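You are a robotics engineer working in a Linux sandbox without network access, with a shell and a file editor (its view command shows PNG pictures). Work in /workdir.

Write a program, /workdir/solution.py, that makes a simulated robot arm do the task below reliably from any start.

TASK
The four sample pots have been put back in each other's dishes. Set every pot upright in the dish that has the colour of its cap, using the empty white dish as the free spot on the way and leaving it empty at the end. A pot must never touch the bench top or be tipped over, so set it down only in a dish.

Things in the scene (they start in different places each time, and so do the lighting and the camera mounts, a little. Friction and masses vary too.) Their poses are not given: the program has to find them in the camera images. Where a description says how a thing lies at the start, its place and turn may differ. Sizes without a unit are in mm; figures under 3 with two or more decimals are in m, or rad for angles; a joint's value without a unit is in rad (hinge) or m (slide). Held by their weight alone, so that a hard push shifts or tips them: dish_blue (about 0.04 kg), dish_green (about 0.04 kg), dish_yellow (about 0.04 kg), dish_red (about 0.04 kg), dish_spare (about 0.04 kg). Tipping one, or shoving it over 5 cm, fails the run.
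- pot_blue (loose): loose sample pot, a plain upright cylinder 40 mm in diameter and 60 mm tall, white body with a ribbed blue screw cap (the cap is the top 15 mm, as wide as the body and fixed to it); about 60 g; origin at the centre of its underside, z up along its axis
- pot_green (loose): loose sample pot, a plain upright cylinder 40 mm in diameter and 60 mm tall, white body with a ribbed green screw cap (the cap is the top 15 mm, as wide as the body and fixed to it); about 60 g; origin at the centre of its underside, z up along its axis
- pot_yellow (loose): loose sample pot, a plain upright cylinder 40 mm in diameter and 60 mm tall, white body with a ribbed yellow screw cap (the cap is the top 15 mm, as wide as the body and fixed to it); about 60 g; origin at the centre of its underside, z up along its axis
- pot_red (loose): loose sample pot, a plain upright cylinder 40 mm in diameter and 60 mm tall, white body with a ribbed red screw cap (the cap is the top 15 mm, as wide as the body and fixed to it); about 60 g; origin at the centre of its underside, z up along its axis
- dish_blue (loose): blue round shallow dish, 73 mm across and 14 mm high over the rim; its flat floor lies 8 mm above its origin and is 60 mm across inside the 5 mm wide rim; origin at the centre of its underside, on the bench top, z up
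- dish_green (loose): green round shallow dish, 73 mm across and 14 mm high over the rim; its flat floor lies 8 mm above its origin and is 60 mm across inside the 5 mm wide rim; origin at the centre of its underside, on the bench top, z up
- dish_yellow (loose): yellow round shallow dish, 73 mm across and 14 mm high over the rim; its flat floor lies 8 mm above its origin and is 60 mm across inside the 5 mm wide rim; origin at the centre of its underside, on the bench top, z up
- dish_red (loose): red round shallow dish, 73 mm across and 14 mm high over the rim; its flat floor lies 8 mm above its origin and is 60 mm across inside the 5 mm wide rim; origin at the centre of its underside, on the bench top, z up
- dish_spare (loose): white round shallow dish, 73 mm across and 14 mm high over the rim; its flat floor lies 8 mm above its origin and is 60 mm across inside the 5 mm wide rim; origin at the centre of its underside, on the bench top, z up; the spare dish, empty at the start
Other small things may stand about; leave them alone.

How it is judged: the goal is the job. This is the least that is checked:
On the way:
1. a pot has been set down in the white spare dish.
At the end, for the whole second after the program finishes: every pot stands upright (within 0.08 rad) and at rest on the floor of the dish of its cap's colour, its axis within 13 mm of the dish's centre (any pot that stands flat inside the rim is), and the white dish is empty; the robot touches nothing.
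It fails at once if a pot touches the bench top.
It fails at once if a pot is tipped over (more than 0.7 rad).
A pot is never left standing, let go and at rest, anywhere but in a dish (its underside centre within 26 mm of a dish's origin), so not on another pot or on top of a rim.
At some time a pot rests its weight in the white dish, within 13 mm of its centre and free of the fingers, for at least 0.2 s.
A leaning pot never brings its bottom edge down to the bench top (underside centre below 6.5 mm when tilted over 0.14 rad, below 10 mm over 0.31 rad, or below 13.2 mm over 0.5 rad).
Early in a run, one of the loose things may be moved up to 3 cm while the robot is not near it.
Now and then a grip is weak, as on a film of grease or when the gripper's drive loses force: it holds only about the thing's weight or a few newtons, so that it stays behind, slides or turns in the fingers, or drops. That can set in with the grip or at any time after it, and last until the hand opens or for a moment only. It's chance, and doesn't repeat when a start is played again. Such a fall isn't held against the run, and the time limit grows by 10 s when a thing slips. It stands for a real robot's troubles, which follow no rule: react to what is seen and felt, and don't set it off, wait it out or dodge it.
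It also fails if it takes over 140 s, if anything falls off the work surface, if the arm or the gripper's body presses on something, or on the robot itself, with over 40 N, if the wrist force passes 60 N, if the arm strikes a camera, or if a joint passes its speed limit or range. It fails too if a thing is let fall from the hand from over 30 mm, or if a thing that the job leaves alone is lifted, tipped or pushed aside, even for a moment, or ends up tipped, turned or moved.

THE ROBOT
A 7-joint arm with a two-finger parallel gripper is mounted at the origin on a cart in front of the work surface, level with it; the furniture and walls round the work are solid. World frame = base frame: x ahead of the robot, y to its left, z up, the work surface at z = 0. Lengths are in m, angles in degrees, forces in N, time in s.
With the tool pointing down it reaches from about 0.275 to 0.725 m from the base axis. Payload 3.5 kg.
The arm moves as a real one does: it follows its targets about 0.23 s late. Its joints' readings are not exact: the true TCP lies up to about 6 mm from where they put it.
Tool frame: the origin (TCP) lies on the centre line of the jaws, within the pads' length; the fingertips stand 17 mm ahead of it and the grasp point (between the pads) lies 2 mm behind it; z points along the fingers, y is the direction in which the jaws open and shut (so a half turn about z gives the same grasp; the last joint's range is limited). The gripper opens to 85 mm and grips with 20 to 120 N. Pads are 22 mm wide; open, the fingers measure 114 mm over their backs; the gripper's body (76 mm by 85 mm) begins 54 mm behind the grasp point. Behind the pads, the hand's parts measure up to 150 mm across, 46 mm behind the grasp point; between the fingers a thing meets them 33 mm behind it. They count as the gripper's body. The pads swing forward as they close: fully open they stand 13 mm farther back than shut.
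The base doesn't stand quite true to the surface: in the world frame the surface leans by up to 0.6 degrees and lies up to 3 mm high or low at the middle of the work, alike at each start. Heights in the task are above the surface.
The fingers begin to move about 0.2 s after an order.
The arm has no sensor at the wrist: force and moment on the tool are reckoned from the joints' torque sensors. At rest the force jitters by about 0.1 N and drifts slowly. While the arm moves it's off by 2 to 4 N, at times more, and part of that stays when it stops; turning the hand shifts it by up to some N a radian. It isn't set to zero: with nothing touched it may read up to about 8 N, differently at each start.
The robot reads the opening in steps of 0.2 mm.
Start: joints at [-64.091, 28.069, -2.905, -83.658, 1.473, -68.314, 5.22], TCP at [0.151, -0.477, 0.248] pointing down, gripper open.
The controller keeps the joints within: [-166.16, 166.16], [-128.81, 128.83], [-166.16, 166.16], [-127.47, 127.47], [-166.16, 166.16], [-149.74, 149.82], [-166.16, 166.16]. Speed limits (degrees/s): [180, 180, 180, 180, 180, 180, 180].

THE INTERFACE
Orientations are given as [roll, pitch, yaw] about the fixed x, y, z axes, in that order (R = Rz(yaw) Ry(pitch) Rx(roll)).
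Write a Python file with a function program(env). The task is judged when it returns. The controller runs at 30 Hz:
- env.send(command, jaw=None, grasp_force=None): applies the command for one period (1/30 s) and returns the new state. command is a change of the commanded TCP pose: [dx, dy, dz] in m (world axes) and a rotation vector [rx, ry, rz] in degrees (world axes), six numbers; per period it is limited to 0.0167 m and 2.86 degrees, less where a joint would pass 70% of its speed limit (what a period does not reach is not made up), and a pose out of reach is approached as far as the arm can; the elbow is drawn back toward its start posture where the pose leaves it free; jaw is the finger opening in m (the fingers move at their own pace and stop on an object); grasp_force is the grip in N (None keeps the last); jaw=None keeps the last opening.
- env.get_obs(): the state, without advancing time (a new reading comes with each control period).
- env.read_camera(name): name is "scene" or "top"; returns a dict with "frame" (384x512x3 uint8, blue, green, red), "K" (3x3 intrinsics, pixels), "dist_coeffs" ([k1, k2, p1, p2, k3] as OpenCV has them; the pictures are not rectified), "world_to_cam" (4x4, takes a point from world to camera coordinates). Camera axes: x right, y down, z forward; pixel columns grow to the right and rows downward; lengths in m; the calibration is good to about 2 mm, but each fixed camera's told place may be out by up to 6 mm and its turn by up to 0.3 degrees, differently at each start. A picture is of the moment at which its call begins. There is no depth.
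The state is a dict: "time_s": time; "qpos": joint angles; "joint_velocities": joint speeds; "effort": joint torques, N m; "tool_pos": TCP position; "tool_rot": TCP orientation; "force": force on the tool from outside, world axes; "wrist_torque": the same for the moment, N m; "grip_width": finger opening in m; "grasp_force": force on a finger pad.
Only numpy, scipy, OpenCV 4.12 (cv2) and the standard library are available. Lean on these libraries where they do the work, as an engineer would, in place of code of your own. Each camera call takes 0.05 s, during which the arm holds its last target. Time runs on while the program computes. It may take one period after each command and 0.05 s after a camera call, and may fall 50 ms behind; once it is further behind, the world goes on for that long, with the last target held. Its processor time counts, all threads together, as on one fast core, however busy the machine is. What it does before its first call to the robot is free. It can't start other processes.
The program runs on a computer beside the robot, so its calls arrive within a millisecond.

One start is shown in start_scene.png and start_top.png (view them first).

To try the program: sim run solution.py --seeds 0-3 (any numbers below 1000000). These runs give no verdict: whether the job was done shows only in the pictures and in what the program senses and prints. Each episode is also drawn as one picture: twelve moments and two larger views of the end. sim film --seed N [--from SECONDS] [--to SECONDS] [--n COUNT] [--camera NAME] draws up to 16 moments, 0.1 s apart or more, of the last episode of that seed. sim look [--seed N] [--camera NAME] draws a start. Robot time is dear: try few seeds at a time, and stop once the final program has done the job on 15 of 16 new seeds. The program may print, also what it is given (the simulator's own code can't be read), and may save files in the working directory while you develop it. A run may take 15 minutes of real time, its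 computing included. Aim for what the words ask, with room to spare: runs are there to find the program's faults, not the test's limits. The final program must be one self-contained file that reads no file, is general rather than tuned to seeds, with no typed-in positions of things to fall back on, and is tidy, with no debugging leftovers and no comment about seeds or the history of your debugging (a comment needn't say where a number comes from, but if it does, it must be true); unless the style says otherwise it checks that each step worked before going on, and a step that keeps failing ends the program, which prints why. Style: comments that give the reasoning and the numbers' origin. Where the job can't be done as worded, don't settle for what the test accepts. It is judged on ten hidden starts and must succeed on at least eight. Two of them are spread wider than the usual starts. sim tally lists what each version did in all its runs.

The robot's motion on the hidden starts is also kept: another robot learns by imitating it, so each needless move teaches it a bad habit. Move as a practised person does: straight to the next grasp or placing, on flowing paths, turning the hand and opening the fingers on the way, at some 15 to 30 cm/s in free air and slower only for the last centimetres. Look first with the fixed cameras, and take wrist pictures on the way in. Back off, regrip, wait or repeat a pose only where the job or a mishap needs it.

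View /workdir/start_scene.png

View /workdir/start_top.png

```bash
cd /workdir; ls -la; sim --help; sim run --help; sim look --help; sim film --help; python3 -c "import cv2,scipy,numpy;print(cv2.__version__,scipy.__version__,numpy.__version__)"; nproc
```

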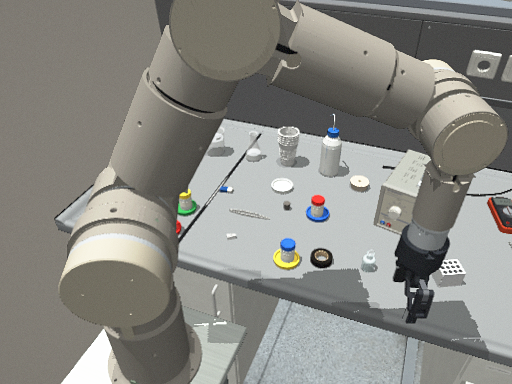

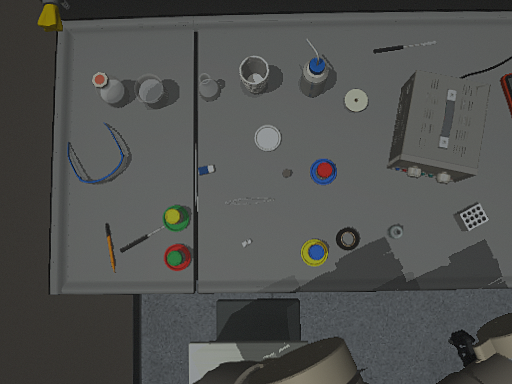

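```text
total 600
drwxr-xr-x  3 agent agent   4096 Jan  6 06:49 .
drwxr-xr-x 23 root  root    4096 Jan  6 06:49 ..
drwxr-xr-x  2 agent agent   4096 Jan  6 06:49 pics
-rw-r--r--  1 agent agent 332418 Jan  1  1970 start_scene.png
-rw-r--r--  1 agent agent 265388 Jan  1  1970 start_top.png
usage: sim [-h] {run,look,film,tally} ...

positional arguments:
  {run,look,film,tally}

options:
  -h, --help            show this help message and exit
usage: sim run [-h] [--seeds SEEDS] [--film] program

positional arguments:
  program

options:
  -h, --help     show this help message and exit
  --seeds SEEDS
  --film
usage: sim look [-h] [--seed SEED] [--camera CAMERA]

options:
  -h, --help       show this help message and exit
  --seed SEED
  --camera CAMERA
usage: sim film [-h] [--seed SEED] [--from START] [--to STOP] [--n N]
                [--camera CAMERA]

options:
  -h, --help       show this help message and exit
  --seed SEED
  --from START
  --to STOP
  --n N
  --camera CAMERA
4.12.0 1.16.1 2.3.5
4
```

```bash
cd /workdir; mkdir -p data; cat > grab.py <<'E'
import numpy as np, pickle, os, time, cv2
def program(env):
    d={n:env.read_camera(n) for n in("top","scene")}
    d['top2']=env.read_camera('top')
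    d['obs']=env.get_obs()
    k=len([f for f in os.listdir('data') if f.endswith('.pkl')])
    pickle.dump(d,open('data/%d_%d.pkl'%(time.time()*1000,os.getpid()),'wb'))
    np.set_printoptions(precision=4,suppress=True)
    print(d['obs'])
    for n in("top","scene"): print(n,d[n]['K'],d[n]['dist_coeffs'],d[n]['world_to_cam'],np.linalg.inv(d[n]['world_to_cam'])[:3,3])
E
time sim run grab.py --seeds 0-1; ls data pics; time sim look --seed 2 --camera top; sim tally
```

```text
seed 0: ran (1.45 s)
  peaks (forces smoothed over 0.04 s; joint_speed as a share of its limit): {'wrist_N': 0.06, 'joint_speed': 0.0}
  printed:
    {'time_s': 0.15, 'qpos': array([-64.0904,  28.0703,  -2.8028, -84.0285,   1.5302, -68.3112,
             5.2197]), 'joint_velocities': array([-0.0977, -0.0829,  0.0545, -0.0519,  0.0712, -0.1216,  0.0893]), 'effort': array([ -2.0639, -78.7003,  -9.7594,  25.6758,  -3.4376,   0.8052,
             0.1636]), 'tool_pos': array([ 0.151 , -0.4736,  0.2461]), 'tool_rot': array([-179.935 ,    0.383 ,  -72.3577]), 'force': array([ 2.6848,  3.5541, -5.8421]), 'wrist_torque': array([ 0.5721, -0.2079,  0.1644]), 'grasp_force': 0.0, 'grip_width': 0.085324}
    top [[498.8286   0.     261.6598]
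     [  0.     498.8286 192.0832]
     [  0.       0.       1.    ]] [-0.0665  0.      0.      0.      0.    ] [[ 0.0027 -1.      0.006  -0.045 ]
     [-0.9957 -0.0032 -0.0928  0.5595]
     [ 0.0928 -0.0057 -0.9957  1.3055]
     [ 0.      0.      0.      1.    ]] [ 0.4359 -0.0358  1.352 ]
    scene [[422.8793   0.     261.7398]
     [  0.     422.8793 197.1698]
     [  0.       0.       1.    ]] [-0.0382  0.      0.      0.      0.    ] [[ 0.3227 -0.9463 -0.0199 -0.2415]
     [-0.6113 -0.1923 -0.7677  0.3401]
     [ 0.7226  0.2599 -0.6405  0.9388]
     [ 0.      0.      0.      1.    ]] [-0.3925 -0.4071  0.8576]
seed 1: ran (1.45 s)
  peaks (forces smoothed over 0.04 s; joint_speed as a share of its limit): {'wrist_N': 0.06, 'joint_speed': 0.0}
  printed:
    {'time_s': 0.15, 'qpos': array([-64.0904,  28.0702,  -2.8029, -84.0285,   1.5302, -68.3113,
             5.2198]), 'joint_velocities': array([-0.0255, -0.0095,  0.0962,  0.1909, -0.0744,  0.1476,  0.0174]), 'effort': array([  0.6177, -76.5074,  -7.6284,  21.9767,  -1.6618,  -0.8653,
            -0.0083]), 'tool_pos': array([ 0.151 , -0.4736,  0.2461]), 'tool_rot': array([-179.935 ,    0.383 ,  -72.3577]), 'force': array([ 0.0275, -4.6203, -1.5411]), 'wrist_torque': array([-0.0033,  0.0109, -0.0162]), 'grasp_force': 0.0, 'grip_width': 0.085324}
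    top [[498.8286   0.     261.6598]
     [  0.     498.8286 192.0832]
     [  0.       0.       1.    ]] [-0.0665  0.      0.      0.      0.    ] [[-0.0193 -0.9998  0.0095 -0.0509]
     [-0.9975  0.0186 -0.0685  0.5278]
     [ 0.0683 -0.0108 -0.9976  1.3141]
     [ 0.      0.      0.      1.    ]] [ 0.4357 -0.0465  1.3476]
    scene [[422.8793   0.     261.7398]
     [  0.     422.8793 197.1698]
     [  0.       0.       1.    ]] [-0.0382  0.      0.      0.      0.    ] [[ 0.3426 -0.9395  0.0017 -0.2378]
     [-0.5948 -0.2183 -0.7737  0.3569]
     [ 0.7272  0.264  -0.6336  0.9214]
     [ 0.      0.      0.      1.    ]] [-0.3764 -0.3888  0.8603]
2 run
data:
1799218204717_885.pkl
1799218204836_886.pkl

pics:
picture: /workdir/pics/look_1.png
version 1, grab.py: 2 runs, on seeds 0-1; peak wrist force 0 N, highest fall 0 mm, largest shift of a thing to be left alone 0 mm
The program as it stands hasn't run.

real	0m14.074s
user	0m0.041s
sys	0m0.008s

real	0m5.956s
user	0m0.053s
sys	0m0.016s
```

```bash
cd /workdir; sed -i '/print/d' grab.py; sim run grab.py --seeds 2-23 | tail -3; cat > mont.py <<'E'
import pickle,glob,cv2,numpy as np
F=sorted(glob.glob('data/*.pkl'));D=[pickle.load(open(f,'rb')) for f in F]
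for n in('top','scene'):
  for k in range(0,len(D),12):
    im=[d[n]['frame'].copy() for d in D[k:k+12]]
    for i,m in enumerate(im): cv2.putText(m,str(k+i),(5,370),0,1,(0,255,255),2)
    cv2.imwrite(f'pics/m_{n}{k}.png',np.vstack([np.hstack(im[r*3:r*3+3]) for r in range(4)]))
E
python3 mont.py; ls pics
```

View /workdir/pics/m_top0.png

View /workdir/pics/m_top12.png

View /workdir/pics/m_scene0.png

```text
seed 23: ran (1.45 s)
  peaks (forces smoothed over 0.04 s; joint_speed as a share of its limit): {'wrist_N': 0.06, 'joint_speed': 0.0}
22 run
look_1.png
m_scene0.png
m_scene12.png
m_top0.png
m_top12.png
```

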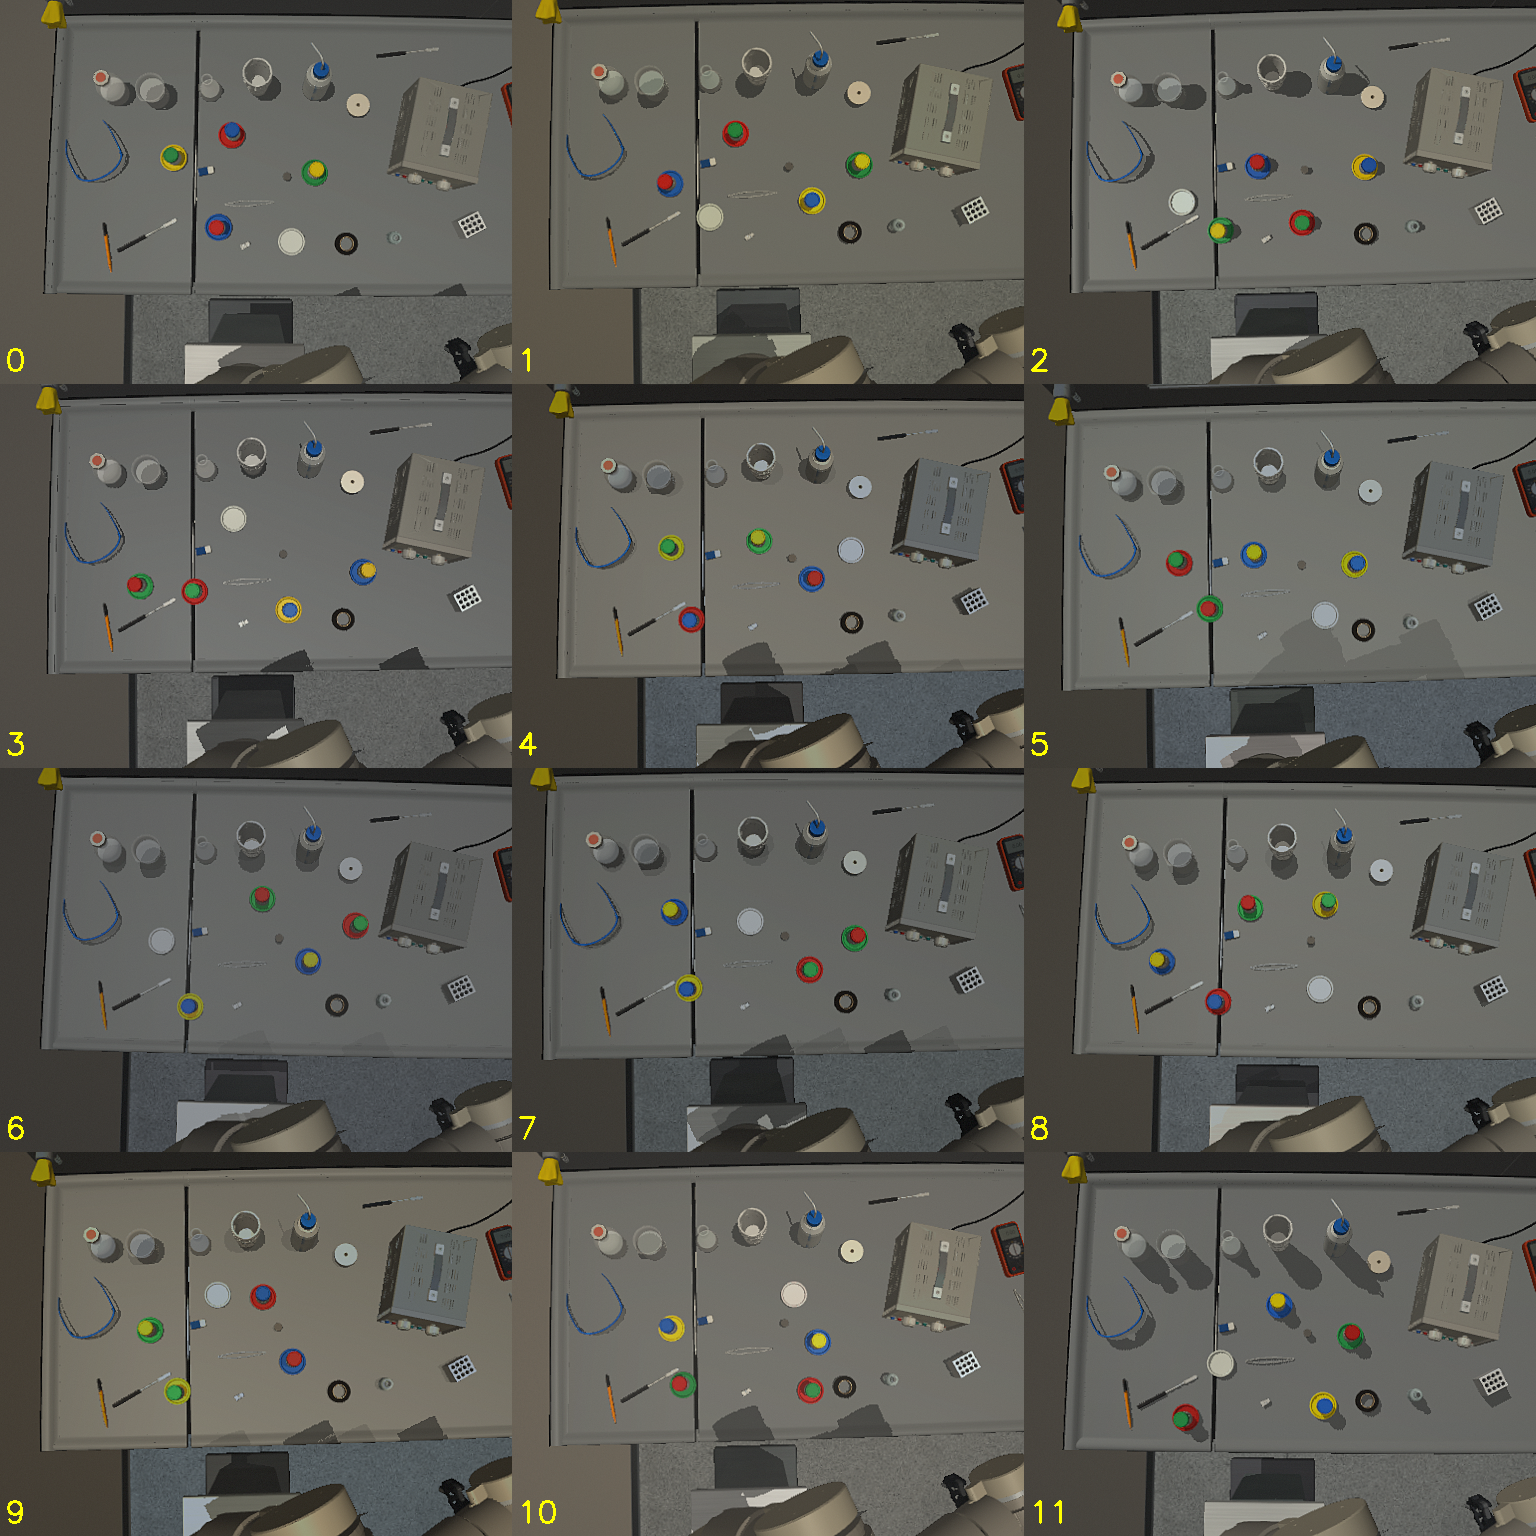

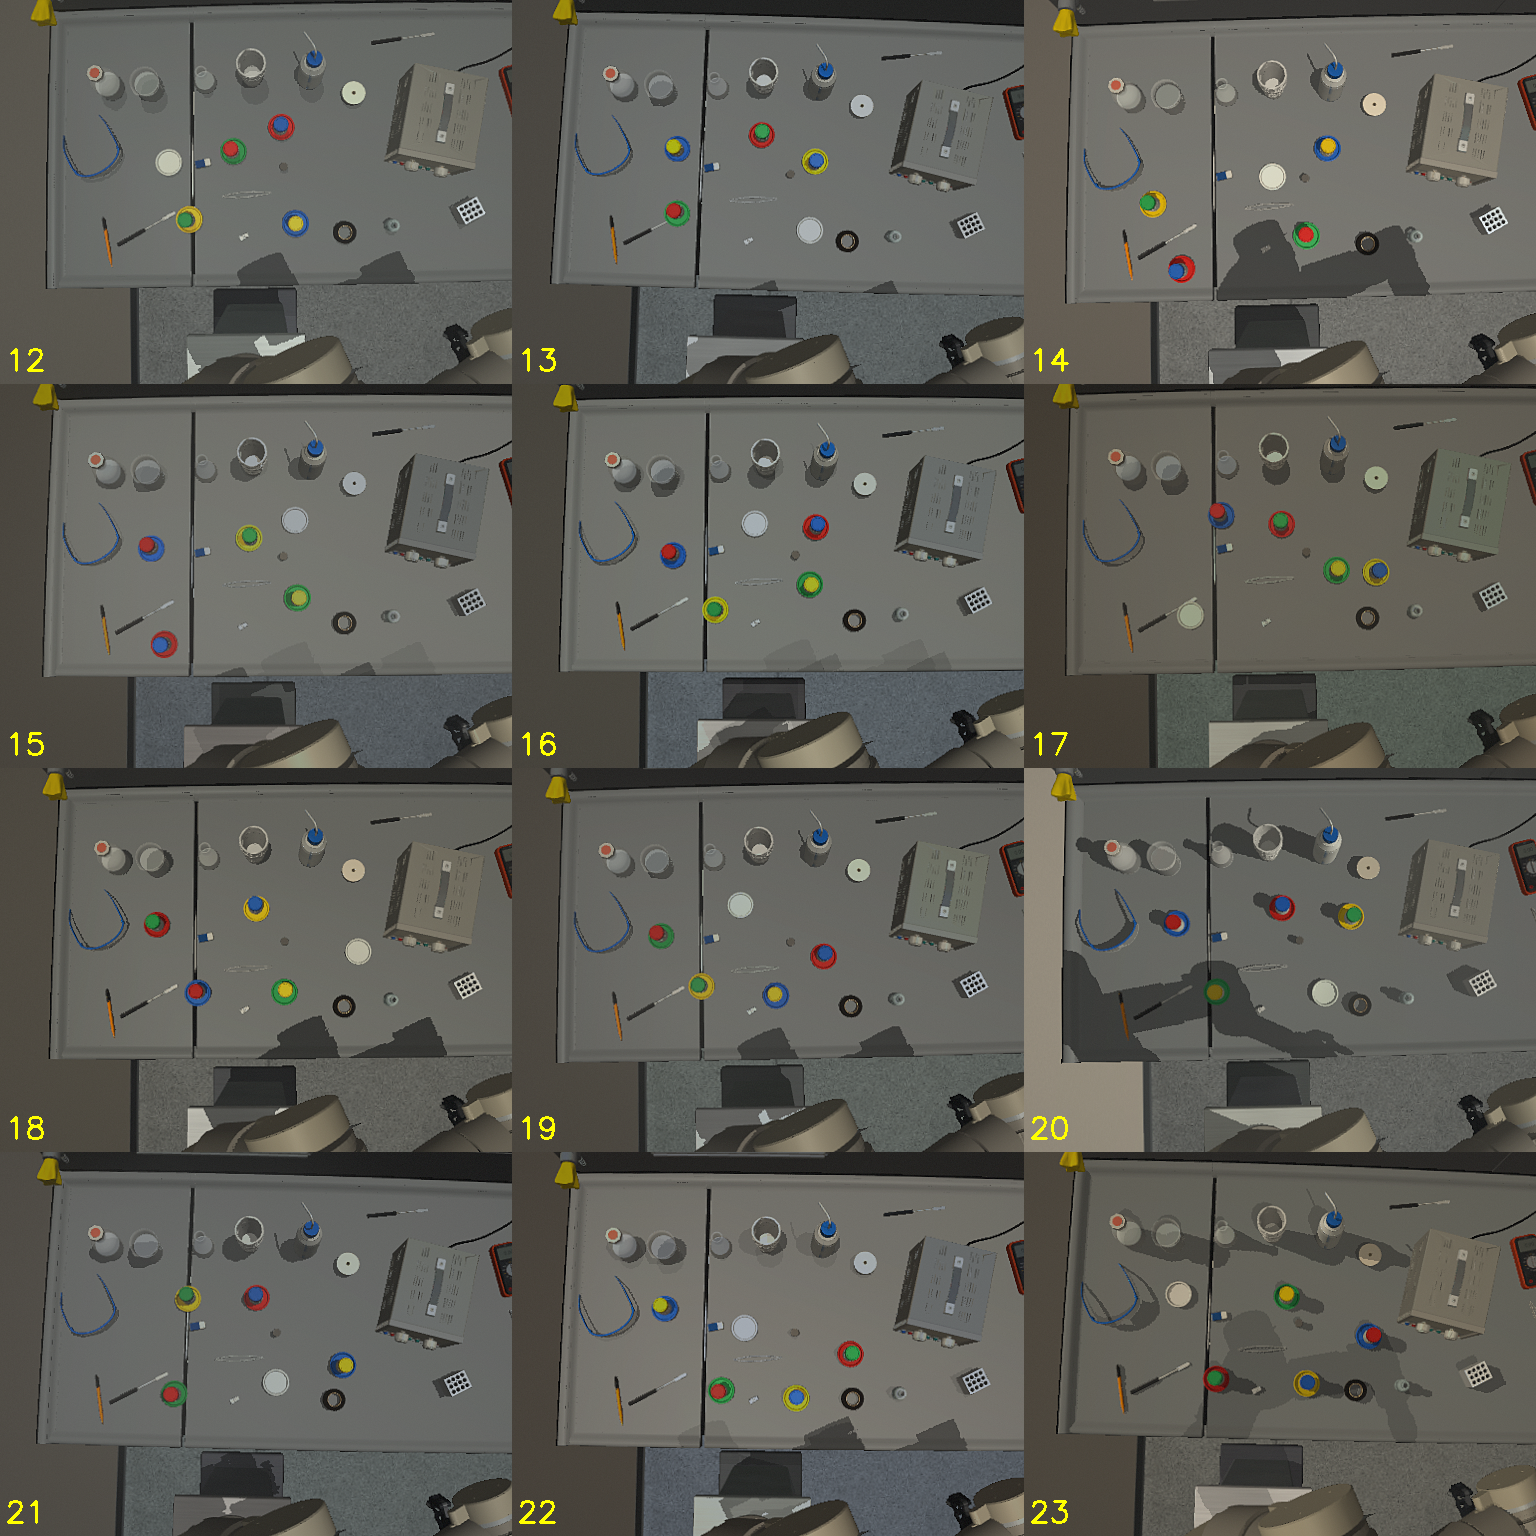

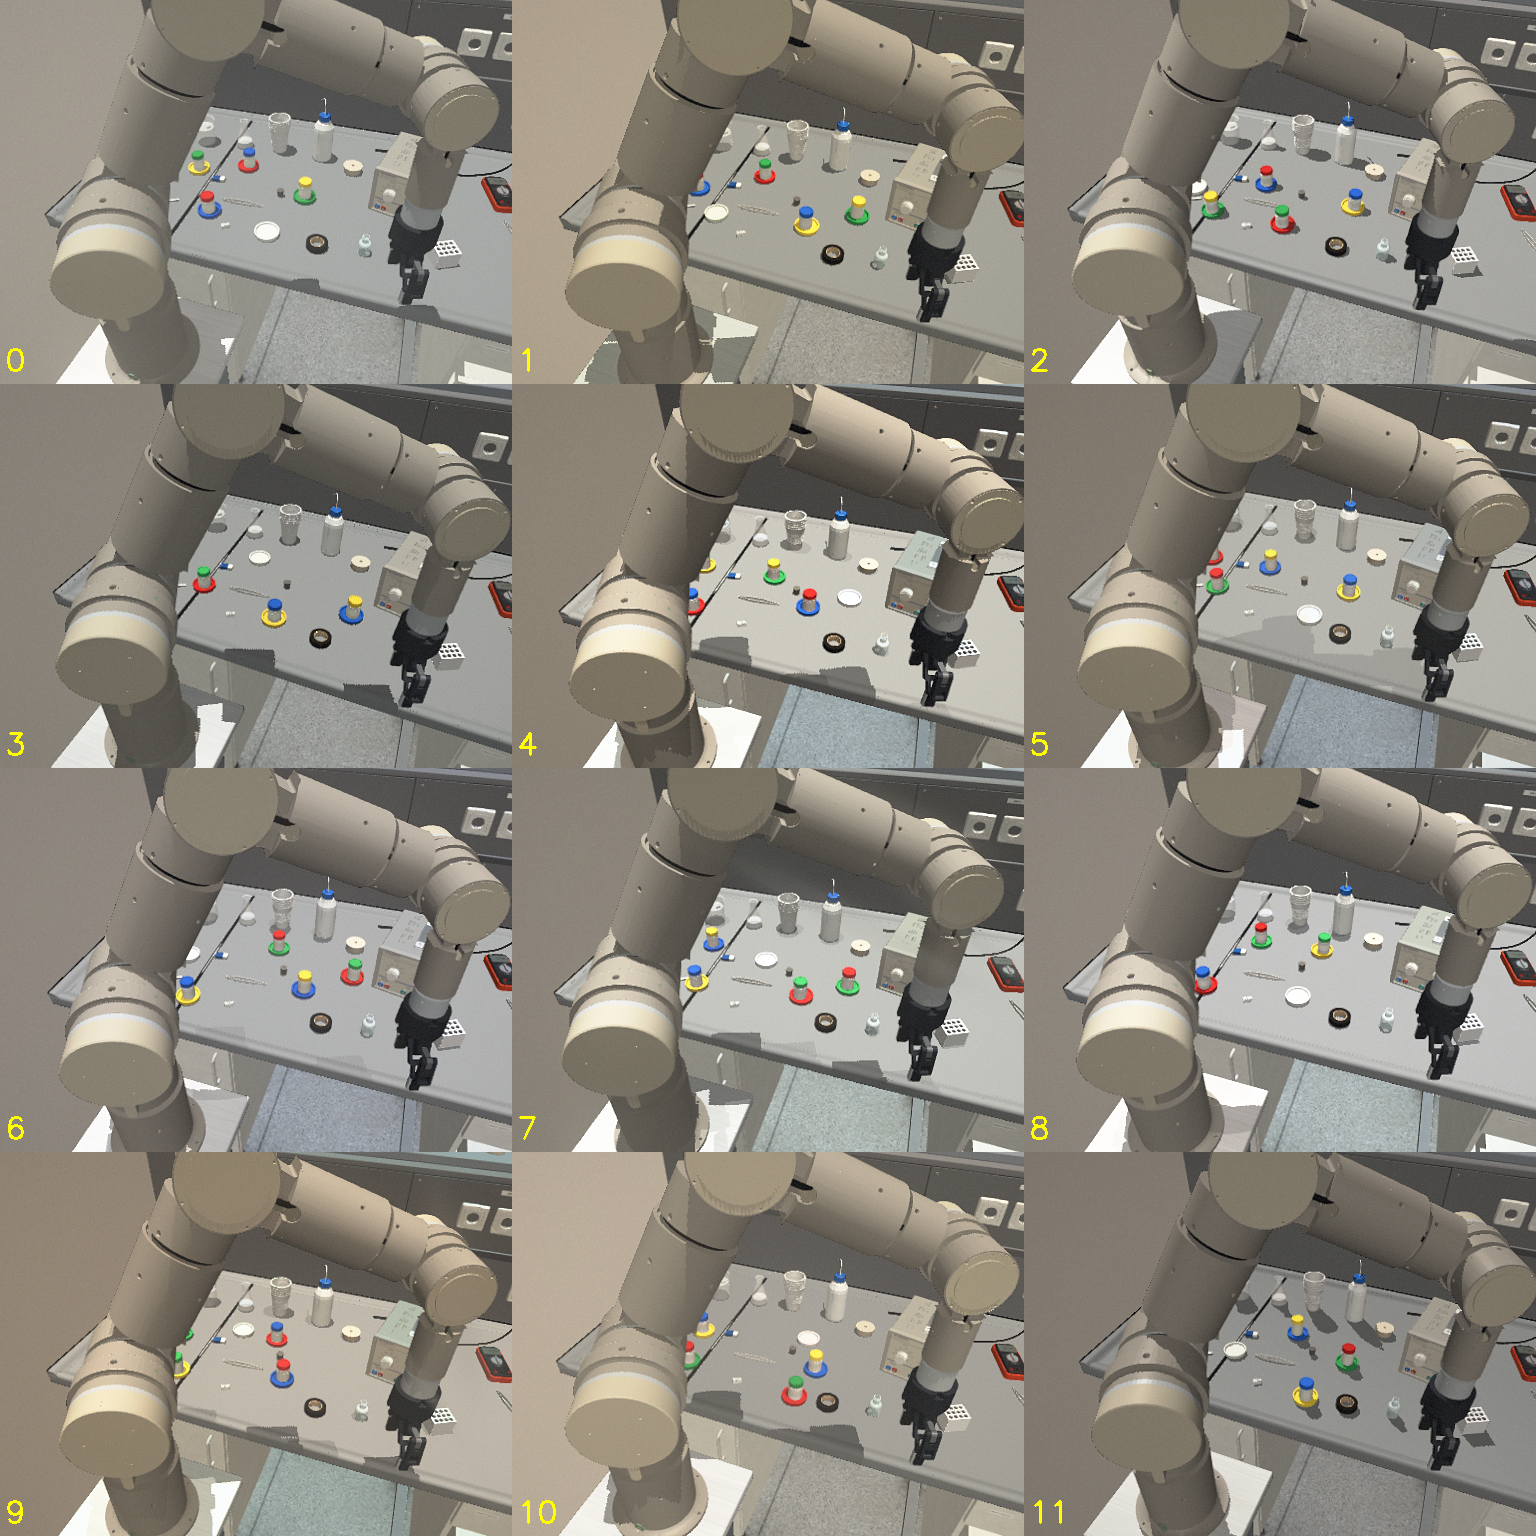

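```bash
cd /workdir; cat > z.py <<'E'
import pickle,glob,cv2,numpy as np
F=sorted(glob.glob('data/*.pkl'));D=[pickle.load(open(f,'rb')) for f in F]
a=[cv2.resize(D[i]['top']['frame'][50:280,130:400],None,fx=3.5,fy=3.5,interpolation=cv2.INTER_NEAREST) for i in (20,23,1,6)]
cv2.imwrite('pics/z.png',np.vstack([np.hstack(a[:2]),np.hstack(a[2:])]))
a=[cv2.resize(D[i]['scene']['frame'][90:290,160:430],None,fx=3.5,fy=3.5,interpolation=cv2.INTER_NEAREST) for i in (20,23,1,6)]
cv2.imwrite('pics/z2.png',np.vstack([np.hstack(a[:2]),np.hstack(a[2:])]))
print(np.std(D[0]['top']['frame'].astype(float)-D[0]['top2']['frame']))
E
python3 z.py
```

View /workdir/pics/z.png

View /workdir/pics/z2.png

```text
1.4520703917114313
```

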